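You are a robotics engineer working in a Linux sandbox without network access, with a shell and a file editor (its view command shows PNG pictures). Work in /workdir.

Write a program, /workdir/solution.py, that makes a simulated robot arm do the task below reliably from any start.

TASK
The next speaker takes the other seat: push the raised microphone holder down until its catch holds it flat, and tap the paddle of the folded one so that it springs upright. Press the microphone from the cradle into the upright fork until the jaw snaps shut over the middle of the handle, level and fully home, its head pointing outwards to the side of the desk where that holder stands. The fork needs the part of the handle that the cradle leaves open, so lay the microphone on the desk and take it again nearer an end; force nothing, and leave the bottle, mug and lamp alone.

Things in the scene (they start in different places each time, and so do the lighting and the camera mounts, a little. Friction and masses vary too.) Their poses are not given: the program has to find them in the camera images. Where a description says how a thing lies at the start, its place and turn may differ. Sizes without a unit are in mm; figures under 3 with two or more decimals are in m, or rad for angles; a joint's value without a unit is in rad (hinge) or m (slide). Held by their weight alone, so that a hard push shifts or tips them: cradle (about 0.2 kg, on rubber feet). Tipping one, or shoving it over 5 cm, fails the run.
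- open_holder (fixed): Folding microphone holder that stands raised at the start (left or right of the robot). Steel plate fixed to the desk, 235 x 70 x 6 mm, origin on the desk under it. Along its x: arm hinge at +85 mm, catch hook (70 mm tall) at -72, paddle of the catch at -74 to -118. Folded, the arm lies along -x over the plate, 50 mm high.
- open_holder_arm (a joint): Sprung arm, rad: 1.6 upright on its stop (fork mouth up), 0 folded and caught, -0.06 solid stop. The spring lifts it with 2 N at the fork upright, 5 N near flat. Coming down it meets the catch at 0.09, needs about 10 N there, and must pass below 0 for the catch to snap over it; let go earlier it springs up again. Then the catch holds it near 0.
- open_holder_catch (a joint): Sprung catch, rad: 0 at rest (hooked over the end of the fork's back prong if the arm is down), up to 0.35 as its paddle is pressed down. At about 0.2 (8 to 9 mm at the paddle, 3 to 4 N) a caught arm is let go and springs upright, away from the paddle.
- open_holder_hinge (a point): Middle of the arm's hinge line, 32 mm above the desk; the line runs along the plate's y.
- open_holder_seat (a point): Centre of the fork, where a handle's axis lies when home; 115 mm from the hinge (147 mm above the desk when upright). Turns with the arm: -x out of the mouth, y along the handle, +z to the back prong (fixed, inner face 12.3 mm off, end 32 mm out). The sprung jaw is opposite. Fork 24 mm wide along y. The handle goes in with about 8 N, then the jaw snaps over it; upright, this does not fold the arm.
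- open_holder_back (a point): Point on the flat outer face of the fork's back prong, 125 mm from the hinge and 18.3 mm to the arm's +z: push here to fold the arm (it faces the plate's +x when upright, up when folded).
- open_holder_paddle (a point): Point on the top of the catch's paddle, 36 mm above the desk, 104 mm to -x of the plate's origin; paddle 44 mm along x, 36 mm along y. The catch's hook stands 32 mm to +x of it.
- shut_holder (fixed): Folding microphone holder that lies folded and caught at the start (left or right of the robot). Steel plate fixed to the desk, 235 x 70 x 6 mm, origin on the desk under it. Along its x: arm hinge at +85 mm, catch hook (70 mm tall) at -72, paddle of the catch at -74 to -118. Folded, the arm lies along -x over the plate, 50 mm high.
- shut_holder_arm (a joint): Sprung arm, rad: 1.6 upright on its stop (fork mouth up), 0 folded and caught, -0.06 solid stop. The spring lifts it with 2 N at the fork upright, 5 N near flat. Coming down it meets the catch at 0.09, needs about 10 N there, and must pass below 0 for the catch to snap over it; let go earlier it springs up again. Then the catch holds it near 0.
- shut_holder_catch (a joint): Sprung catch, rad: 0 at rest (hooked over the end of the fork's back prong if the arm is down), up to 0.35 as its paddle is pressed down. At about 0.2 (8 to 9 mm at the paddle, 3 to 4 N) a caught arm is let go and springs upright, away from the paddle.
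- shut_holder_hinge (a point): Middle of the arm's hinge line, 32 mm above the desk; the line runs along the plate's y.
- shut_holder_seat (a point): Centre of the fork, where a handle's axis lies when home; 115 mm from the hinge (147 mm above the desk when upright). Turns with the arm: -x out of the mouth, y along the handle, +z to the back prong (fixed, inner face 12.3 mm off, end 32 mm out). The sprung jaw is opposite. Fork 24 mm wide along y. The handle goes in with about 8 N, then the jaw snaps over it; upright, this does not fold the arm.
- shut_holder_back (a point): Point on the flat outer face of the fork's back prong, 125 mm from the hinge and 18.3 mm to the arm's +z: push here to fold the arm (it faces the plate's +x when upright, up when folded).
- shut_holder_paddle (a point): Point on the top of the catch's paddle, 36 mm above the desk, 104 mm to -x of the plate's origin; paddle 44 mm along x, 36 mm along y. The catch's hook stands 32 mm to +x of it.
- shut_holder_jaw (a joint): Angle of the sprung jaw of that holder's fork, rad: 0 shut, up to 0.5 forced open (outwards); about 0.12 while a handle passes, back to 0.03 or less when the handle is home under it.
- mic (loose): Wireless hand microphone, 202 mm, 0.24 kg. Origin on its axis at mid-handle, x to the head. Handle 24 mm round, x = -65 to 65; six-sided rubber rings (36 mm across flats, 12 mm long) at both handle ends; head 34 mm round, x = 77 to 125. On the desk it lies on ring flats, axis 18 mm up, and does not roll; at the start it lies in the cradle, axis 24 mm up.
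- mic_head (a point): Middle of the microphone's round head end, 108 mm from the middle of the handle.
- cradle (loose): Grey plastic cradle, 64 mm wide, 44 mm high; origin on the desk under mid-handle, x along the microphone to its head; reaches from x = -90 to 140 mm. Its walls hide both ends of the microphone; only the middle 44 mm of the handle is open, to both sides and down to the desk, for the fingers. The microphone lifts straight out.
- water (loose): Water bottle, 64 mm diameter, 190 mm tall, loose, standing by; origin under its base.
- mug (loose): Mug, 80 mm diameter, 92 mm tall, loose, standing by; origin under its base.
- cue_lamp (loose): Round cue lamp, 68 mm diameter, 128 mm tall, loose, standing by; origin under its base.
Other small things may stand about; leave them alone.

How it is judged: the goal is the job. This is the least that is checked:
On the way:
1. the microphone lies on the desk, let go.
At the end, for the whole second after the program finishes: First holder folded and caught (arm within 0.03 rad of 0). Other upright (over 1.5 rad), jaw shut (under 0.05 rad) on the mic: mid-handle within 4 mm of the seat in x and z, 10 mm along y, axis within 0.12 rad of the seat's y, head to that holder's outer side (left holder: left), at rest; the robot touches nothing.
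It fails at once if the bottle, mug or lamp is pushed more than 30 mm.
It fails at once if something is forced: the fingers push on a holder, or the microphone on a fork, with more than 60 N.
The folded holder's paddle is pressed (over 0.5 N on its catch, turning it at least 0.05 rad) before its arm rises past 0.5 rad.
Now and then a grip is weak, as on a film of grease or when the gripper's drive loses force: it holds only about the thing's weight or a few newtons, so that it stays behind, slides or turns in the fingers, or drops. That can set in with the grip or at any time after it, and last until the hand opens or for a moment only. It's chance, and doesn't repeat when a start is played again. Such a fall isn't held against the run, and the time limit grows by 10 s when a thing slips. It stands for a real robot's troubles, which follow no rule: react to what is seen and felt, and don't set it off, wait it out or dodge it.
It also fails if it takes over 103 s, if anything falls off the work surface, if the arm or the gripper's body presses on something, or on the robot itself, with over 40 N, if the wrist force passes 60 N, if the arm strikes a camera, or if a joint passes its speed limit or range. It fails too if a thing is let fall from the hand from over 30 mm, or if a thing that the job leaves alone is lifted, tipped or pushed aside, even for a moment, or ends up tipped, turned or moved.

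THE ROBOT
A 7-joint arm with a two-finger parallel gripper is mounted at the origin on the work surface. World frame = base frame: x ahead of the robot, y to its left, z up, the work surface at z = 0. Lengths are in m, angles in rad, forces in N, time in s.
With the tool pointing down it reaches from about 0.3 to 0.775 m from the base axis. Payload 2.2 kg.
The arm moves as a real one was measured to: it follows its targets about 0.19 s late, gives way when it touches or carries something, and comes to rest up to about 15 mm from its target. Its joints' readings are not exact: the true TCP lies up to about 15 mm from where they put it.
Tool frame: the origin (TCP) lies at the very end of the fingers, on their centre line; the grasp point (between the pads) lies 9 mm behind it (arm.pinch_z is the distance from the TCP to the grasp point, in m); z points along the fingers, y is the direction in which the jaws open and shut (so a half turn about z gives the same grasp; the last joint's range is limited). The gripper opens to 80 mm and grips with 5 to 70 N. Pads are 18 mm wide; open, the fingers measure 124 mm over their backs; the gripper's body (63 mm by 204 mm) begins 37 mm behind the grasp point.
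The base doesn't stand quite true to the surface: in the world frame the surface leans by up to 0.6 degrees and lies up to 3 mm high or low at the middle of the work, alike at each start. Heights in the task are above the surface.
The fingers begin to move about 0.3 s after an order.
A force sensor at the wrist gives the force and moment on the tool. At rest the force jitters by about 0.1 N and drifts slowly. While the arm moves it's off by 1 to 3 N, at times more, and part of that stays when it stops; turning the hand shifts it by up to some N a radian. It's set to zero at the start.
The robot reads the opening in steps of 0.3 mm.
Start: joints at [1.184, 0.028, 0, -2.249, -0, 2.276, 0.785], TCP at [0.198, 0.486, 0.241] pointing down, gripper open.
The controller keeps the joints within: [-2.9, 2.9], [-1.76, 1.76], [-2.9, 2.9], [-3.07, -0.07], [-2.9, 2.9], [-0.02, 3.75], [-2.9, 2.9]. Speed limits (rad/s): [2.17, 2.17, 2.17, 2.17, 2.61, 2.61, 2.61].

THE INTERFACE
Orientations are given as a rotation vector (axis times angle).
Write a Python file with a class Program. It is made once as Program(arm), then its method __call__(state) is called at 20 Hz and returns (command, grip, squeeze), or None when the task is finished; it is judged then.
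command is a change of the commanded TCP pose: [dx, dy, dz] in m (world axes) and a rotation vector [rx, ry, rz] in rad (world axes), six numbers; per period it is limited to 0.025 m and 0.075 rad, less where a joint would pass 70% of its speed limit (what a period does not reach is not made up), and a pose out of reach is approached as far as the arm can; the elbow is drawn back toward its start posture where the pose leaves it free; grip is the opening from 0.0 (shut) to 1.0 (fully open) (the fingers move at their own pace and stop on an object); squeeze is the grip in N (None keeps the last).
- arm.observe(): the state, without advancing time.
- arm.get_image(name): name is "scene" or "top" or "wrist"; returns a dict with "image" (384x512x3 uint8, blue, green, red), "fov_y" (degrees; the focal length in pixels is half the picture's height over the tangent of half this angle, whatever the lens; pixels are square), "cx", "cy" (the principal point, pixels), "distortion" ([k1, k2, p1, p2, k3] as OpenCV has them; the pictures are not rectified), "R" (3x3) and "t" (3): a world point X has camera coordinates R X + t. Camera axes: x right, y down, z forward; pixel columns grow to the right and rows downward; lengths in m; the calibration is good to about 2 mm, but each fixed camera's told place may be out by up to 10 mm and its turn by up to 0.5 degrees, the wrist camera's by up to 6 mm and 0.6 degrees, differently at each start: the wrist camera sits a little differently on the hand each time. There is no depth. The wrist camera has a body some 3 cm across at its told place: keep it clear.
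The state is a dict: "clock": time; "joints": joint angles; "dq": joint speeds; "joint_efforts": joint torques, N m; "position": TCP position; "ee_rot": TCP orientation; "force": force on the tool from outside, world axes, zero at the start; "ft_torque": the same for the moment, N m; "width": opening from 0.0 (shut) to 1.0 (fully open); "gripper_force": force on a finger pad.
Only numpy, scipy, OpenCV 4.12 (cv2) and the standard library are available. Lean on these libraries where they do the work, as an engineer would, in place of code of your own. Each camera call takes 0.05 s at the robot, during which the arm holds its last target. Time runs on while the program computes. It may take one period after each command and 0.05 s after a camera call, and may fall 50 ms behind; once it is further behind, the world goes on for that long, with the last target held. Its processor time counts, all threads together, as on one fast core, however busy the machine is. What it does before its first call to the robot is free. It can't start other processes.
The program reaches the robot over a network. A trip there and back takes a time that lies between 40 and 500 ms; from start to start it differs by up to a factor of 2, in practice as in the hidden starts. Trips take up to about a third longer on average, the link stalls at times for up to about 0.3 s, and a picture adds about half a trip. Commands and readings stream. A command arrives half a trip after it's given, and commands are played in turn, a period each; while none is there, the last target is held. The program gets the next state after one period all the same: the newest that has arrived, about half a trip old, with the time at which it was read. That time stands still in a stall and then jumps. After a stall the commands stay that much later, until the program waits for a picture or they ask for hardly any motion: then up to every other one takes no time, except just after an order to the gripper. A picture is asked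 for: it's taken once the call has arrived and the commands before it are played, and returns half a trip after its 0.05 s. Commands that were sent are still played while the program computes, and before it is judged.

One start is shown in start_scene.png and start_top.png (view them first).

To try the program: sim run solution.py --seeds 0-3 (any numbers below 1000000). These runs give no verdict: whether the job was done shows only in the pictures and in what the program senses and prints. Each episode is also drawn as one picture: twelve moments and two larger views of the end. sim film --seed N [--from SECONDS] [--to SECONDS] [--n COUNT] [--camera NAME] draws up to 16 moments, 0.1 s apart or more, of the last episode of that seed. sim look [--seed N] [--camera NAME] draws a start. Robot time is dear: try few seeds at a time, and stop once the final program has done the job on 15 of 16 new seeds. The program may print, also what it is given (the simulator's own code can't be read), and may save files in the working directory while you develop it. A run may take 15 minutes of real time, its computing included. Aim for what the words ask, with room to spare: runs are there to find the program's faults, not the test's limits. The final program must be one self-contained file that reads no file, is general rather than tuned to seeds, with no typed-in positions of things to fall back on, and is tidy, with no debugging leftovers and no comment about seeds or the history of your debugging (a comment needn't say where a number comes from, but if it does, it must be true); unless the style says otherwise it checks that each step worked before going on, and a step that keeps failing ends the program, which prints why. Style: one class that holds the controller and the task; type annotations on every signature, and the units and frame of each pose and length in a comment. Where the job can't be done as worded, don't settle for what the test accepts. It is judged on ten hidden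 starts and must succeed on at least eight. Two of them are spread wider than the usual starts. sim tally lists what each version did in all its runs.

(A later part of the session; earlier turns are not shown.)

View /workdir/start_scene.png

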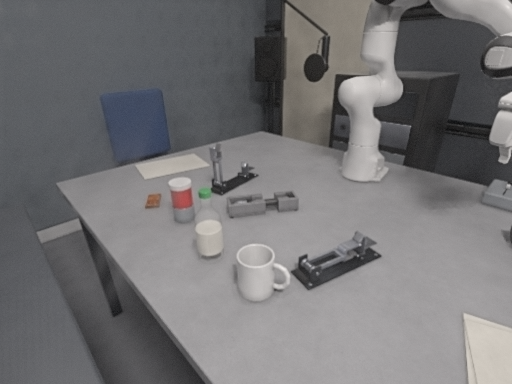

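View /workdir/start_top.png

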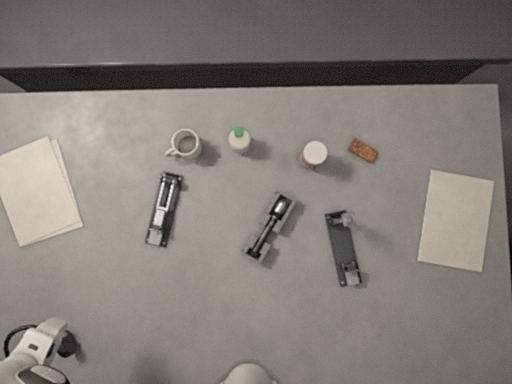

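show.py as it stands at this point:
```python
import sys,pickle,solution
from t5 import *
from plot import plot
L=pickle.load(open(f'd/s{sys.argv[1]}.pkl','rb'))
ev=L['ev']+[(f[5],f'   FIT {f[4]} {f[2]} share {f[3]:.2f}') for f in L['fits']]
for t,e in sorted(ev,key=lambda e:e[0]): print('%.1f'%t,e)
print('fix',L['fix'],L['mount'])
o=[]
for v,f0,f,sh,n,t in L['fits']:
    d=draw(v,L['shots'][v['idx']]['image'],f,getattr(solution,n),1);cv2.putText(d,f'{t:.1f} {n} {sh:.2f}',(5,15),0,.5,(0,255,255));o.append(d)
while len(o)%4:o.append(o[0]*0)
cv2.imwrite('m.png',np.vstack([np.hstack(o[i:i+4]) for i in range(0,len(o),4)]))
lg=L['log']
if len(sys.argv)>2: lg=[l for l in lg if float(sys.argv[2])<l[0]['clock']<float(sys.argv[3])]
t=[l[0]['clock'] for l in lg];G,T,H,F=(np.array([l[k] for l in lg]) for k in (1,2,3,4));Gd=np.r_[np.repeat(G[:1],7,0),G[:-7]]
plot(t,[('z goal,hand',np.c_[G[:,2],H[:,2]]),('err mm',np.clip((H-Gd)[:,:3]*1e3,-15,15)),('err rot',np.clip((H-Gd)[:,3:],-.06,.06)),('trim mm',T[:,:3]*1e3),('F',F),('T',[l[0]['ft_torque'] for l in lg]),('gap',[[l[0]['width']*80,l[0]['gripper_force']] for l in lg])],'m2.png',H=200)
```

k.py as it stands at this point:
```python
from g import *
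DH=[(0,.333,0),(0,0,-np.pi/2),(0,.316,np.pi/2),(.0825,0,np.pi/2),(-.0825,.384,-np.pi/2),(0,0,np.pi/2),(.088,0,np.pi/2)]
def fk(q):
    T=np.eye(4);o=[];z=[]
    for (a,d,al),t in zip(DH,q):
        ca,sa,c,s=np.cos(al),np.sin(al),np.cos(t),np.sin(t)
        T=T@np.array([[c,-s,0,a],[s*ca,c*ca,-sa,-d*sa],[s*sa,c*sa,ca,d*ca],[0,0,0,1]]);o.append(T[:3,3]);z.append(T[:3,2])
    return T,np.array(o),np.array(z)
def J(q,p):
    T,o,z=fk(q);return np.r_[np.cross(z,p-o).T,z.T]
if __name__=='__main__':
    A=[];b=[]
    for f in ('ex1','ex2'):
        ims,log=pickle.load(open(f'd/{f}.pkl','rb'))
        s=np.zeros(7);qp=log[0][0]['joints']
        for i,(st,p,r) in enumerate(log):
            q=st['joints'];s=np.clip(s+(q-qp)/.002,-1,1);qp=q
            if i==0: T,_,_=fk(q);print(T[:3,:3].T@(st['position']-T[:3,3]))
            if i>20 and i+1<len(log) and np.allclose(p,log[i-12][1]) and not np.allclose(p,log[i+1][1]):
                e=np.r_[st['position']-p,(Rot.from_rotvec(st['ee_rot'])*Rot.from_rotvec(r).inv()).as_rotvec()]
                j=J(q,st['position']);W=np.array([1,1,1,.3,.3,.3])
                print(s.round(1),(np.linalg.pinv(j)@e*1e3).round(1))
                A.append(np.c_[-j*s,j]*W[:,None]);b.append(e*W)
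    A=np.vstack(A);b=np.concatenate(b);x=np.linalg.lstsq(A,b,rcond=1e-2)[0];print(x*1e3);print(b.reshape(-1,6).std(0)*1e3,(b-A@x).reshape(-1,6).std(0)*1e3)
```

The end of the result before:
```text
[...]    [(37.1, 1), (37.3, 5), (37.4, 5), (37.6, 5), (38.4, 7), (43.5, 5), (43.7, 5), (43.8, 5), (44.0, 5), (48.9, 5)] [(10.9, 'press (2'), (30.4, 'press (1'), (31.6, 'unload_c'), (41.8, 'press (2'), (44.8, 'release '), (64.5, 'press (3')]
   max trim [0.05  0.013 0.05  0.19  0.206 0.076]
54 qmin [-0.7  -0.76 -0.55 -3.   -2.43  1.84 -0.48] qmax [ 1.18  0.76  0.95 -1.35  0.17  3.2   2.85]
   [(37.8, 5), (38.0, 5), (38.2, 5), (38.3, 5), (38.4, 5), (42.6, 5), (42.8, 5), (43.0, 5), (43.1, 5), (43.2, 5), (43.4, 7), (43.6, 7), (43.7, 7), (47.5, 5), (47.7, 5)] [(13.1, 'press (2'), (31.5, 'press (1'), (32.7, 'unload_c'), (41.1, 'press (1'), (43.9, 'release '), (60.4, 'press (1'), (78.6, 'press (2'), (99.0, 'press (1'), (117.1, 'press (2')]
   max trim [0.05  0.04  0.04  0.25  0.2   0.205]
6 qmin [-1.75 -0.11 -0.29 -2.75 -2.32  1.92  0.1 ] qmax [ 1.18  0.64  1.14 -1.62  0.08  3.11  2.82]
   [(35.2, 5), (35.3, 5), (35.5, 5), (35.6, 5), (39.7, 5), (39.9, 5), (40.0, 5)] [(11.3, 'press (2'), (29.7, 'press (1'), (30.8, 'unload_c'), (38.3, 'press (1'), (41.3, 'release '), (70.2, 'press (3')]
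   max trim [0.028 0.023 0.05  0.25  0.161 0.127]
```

```bash
cd /workdir; python3 show.py 6 30 62 > d/o6.txt; cp m2.png m3.png; python3 show.py 54 | sed -n '24,62p'; python3 -c "
import cv2;a=cv2.imread('m.png');cv2.imwrite('m.png',a[384*2:384*6])"
python3 - <<'E'
import sys;sys.path.insert(0,'.')
from k import *
from scipy.optimize import least_squares
for r in (.36,.38,.40,.42,.45,.5,.6):
    o=[]
    for z in (.01,.03,.1):
        def f(x):
            T,_,_=fk([0,x[0],0,x[1],0,x[0]-x[1],0]);p=T[:3,3]+.2192*T[:3,2];return [p[0]-r,p[2]-z]
        x=least_squares(f,[.2,-2.4]).x;o.append((round(float(x[0]),2),round(float(np.pi-x[0]+x[1]),2)))
    print(r,'(q2, pi-q6)',o)
E
```

View /workdir/m3.png

View /workdir/m.png

```text
32.7 unload_cradle (17.4s) -> [ 0.3447 -0.1151  0.018   1.0225  0.      0.    ]
36.0 locate (3.4s) -> [array([ 0.4121,  0.2745,  0.0036, -0.2219,  0.    ,  0.    ])]
36.0    FIT PLATE [ 0.4121  0.2745  0.0036 -0.2219  0.0012  0.    ] share 0.93
39.9 settle (1.5s) -> None err=[ -2.7961   1.3917 -16.774    7.4321 -11.25    21.7452]
41.1 press (1.3s) -> False F=[-1.0244 -0.8087  2.024 ] z=0.0378 floor=0.0386
43.9 rails 0.063
43.9 release (11.2s) -> [0.4941 0.2633 0.1487 1.3609 0.     0.    ]
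43.9    FIT RAISED [ 0.4076  0.2818  0.0018 -0.2099  0.0006  0.0008] share 0.81
43.9    FIT FORK [ 0.4941  0.2633  0.1487 -0.2099  0.      0.    ] share 0.00
46.0 look_for_mic (2.1s) -> [ 0.3407 -0.1151  0.009   1.0094  0.0003 -0.0001]
46.0 find_mic (2.1s) -> [ 0.3407 -0.1151  0.009   1.0094  0.0003 -0.0001]
46.0    FIT MIC [ 0.3407 -0.1151  0.009   1.0094  0.0003 -0.0001] share 0.73
47.9    FIT MIC [ 0.3382 -0.1152  0.0208  1.0191 -0.0041 -0.0004] share 0.76
50.2 grasp (4.2s) -> None
51.7 look_for_mic (1.4s) -> [ 0.3393 -0.1166  0.0158  1.0204 -0.     -0.0002]
51.7 find_mic (1.4s) -> [ 0.3393 -0.1166  0.0158  1.0204 -0.     -0.0002]
51.7    FIT MIC [ 0.3393 -0.1166  0.0158  1.0204 -0.     -0.0002] share 0.70
53.5    FIT MIC [ 0.3405 -0.1158  0.0214  1.0227 -0.0032  0.0014] share 0.61
56.6 settle (1.2s) -> None err=[ 15.5231  -1.4104  10.9884 194.4955   1.6929   1.17  ]
58.6 in_hand (0.2s) -> None
58.6    FIT MIC [ 0.324  -0.1178  0.0255  0.8191 -0.0165 -0.0193] share 0.27
60.4 press (1.8s) -> True F=[-5.9701 -0.5485 18.5293] z=0.0022 floor=-0.0014
61.4 set_down (2.8s) -> None
61.4 grasp (9.7s) -> None
63.0 look_for_mic (1.6s) -> [ 0.3281 -0.11    0.0156  0.9962 -0.0005 -0.0002]
63.0 find_mic (1.6s) -> [ 0.3281 -0.11    0.0156  0.9962 -0.0005 -0.0002]
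63.0    FIT MIC [ 0.3281 -0.11    0.0156  0.9962 -0.0005 -0.0002] share 0.67
64.9    FIT MIC [ 0.3285 -0.1073  0.0216  0.9921 -0.0019  0.0004] share 0.70
67.9 settle (1.2s) -> None err=[ 13.5682   0.7978  -0.4414 197.3971   1.4588  -0.4542]
69.7 in_hand (0.1s) -> [-0.0353 -0.0026  0.0063 -0.0037 -0.0347  0.0023]
69.7 grasp (6.6s) -> [-0.0353 -0.0026  0.0063 -0.0037 -0.0347  0.0023]
69.7    FIT MIC [ 0.3234 -0.0987  0.0447  0.7951 -0.039  -0.0115] share 0.49
72.5 in_hand (0.1s) -> [-0.036  -0.003   0.007  -0.0022 -0.0124  0.0057]
72.5    FIT MIC [ 0.4687  0.2658  0.2224  1.1643  0.0001 -0.0004] share 0.50
75.4 settle (2.0s) -> None err=[  9.8146  -0.4048   2.55   210.6807  -2.627   -4.6754]
78.6 press (2.3s) -> False F=[-0.1563  0.2457 -0.2198] z=0.1352 floor=0.1362
79.5 in_hand (0.2s) -> [-0.0361 -0.003   0.0065 -0.0037 -0.0159  0.0109]
79.5    FIT MIC [ 0.4747  0.2651  0.135   1.155  -0.0035  0.0088] share 0.52
80.7 insert (11.0s) -> True
0.36 (q2, pi-q6) [(0.31, 0.04), (0.22, 0.1), (-0.05, 0.34)]
0.38 (q2, pi-q6) [(0.33, 0.08), (0.25, 0.14), (-0.01, 0.36)]
0.4 (q2, pi-q6) [(0.35, 0.11), (0.28, 0.17), (0.04, 0.38)]
0.42 (q2, pi-q6) [(0.38, 0.15), (0.31, 0.2), (0.08, 0.4)]
0.45 (q2, pi-q6) [(0.42, 0.2), (0.35, 0.25), (0.14, 0.43)]
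0.5 (q2, pi-q6) [(0.49, 0.29), (0.43, 0.33), (0.25, 0.49)]
0.6 (q2, pi-q6) [(0.67, 0.48), (0.62, 0.52), (0.47, 0.64)]
```

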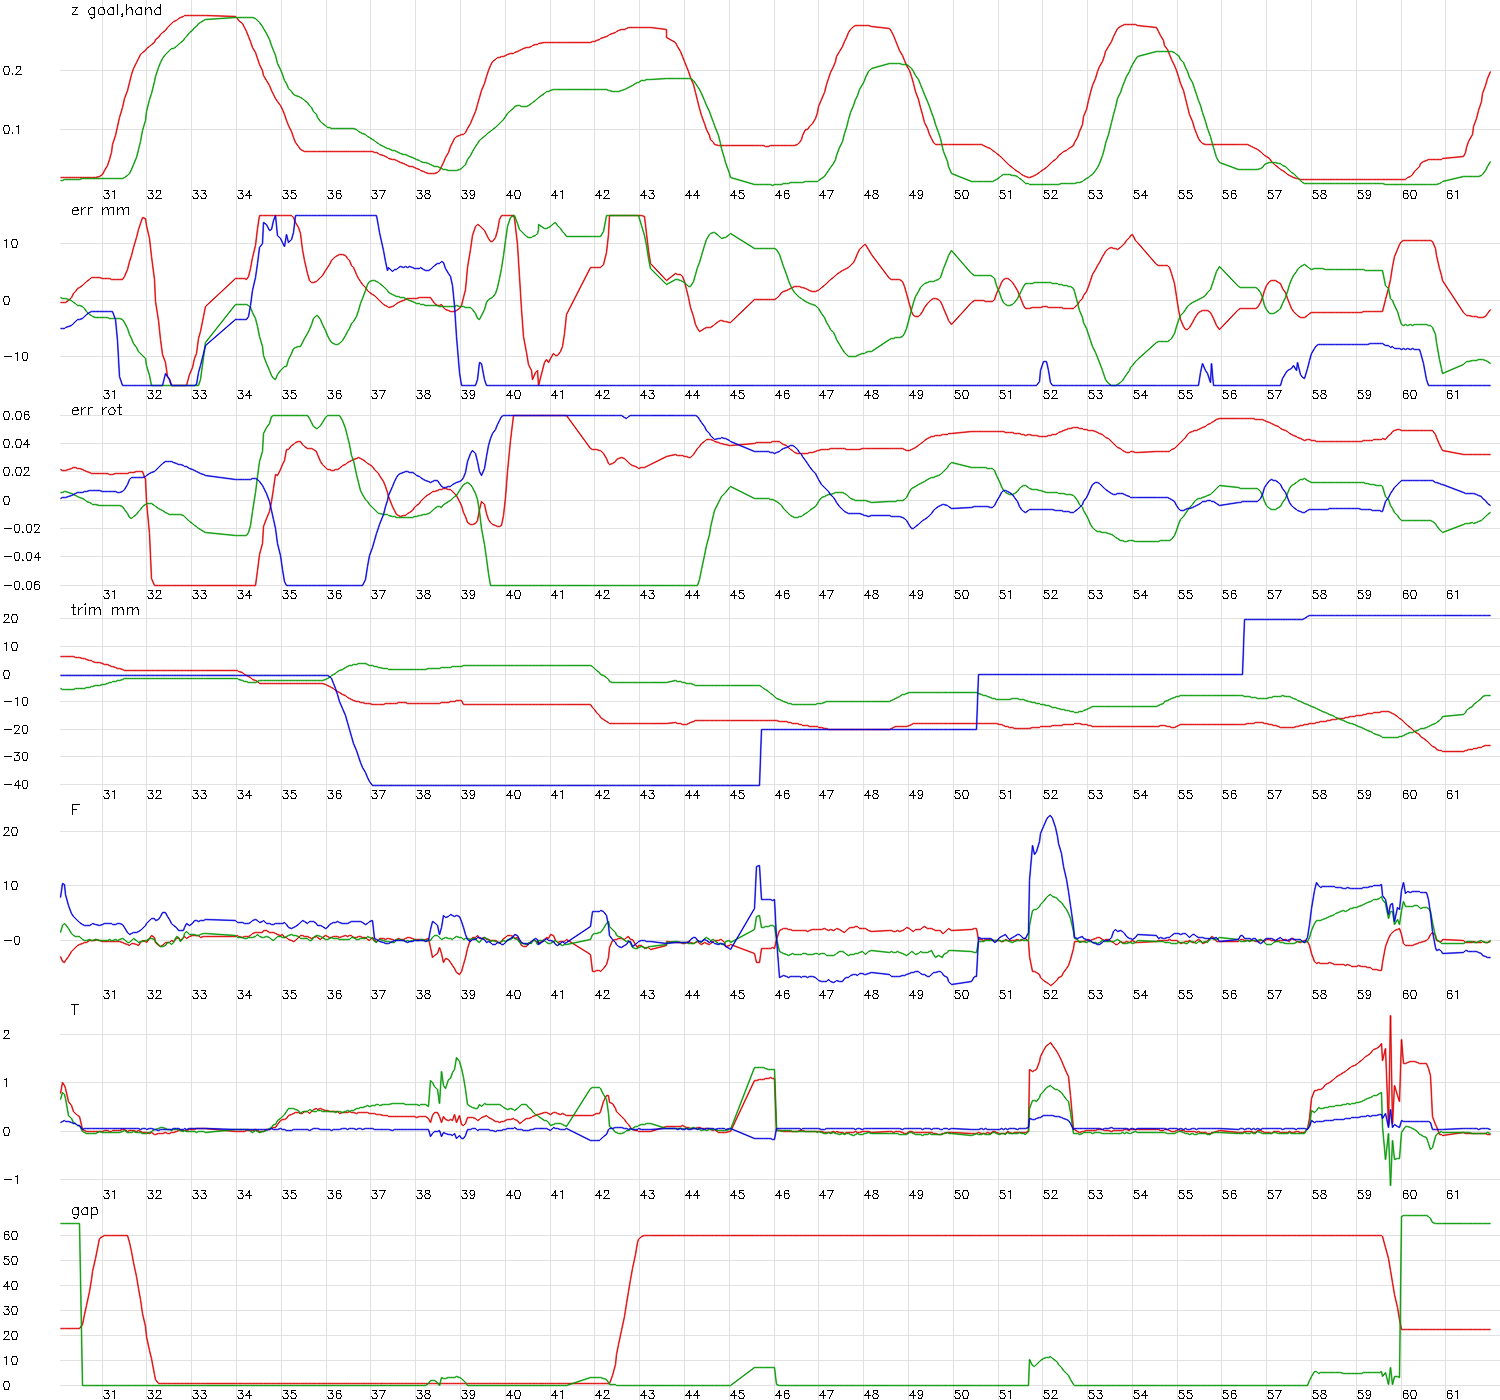

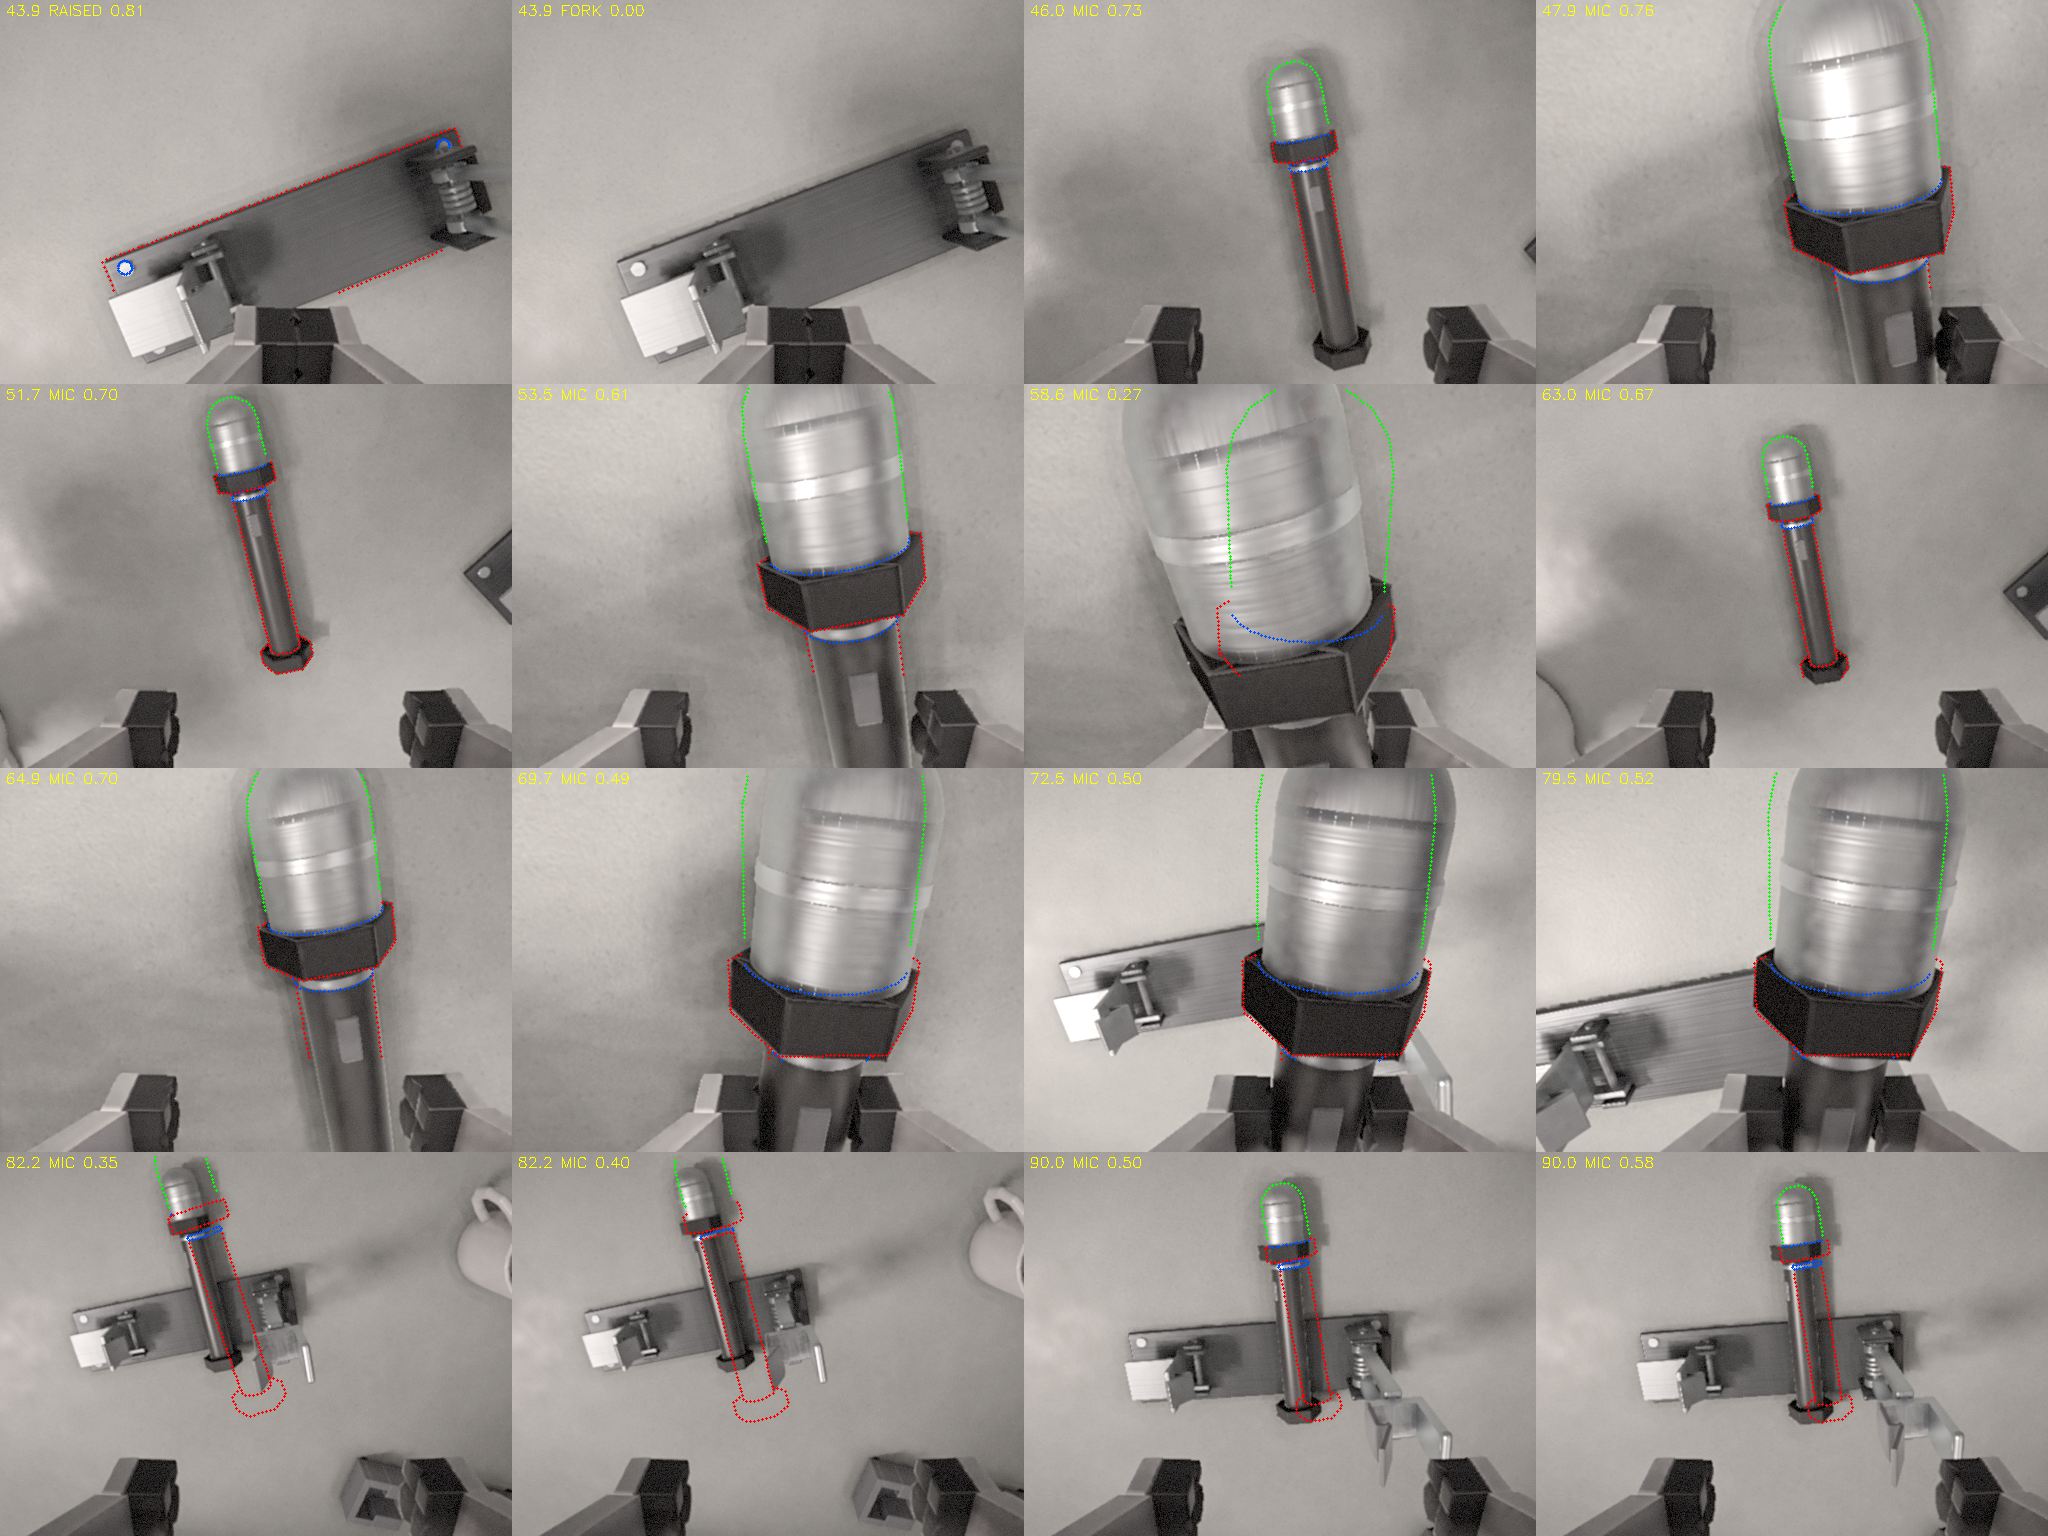

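```bash
cd /workdir; python3 show.py 54 55 121 >/dev/null; cp d/s54.pkl d/slip54.pkl; python3 -c "
import cv2;a=cv2.imread('m2.png');cv2.imwrite('m2.png',np.vstack([a[:200],a[800:]]) if (np:=__import__('numpy')) else 0);a=cv2.imread('m.png');cv2.imwrite('m.png',a[384*6:])"
```

View /workdir/m2.png

View /workdir/m.png

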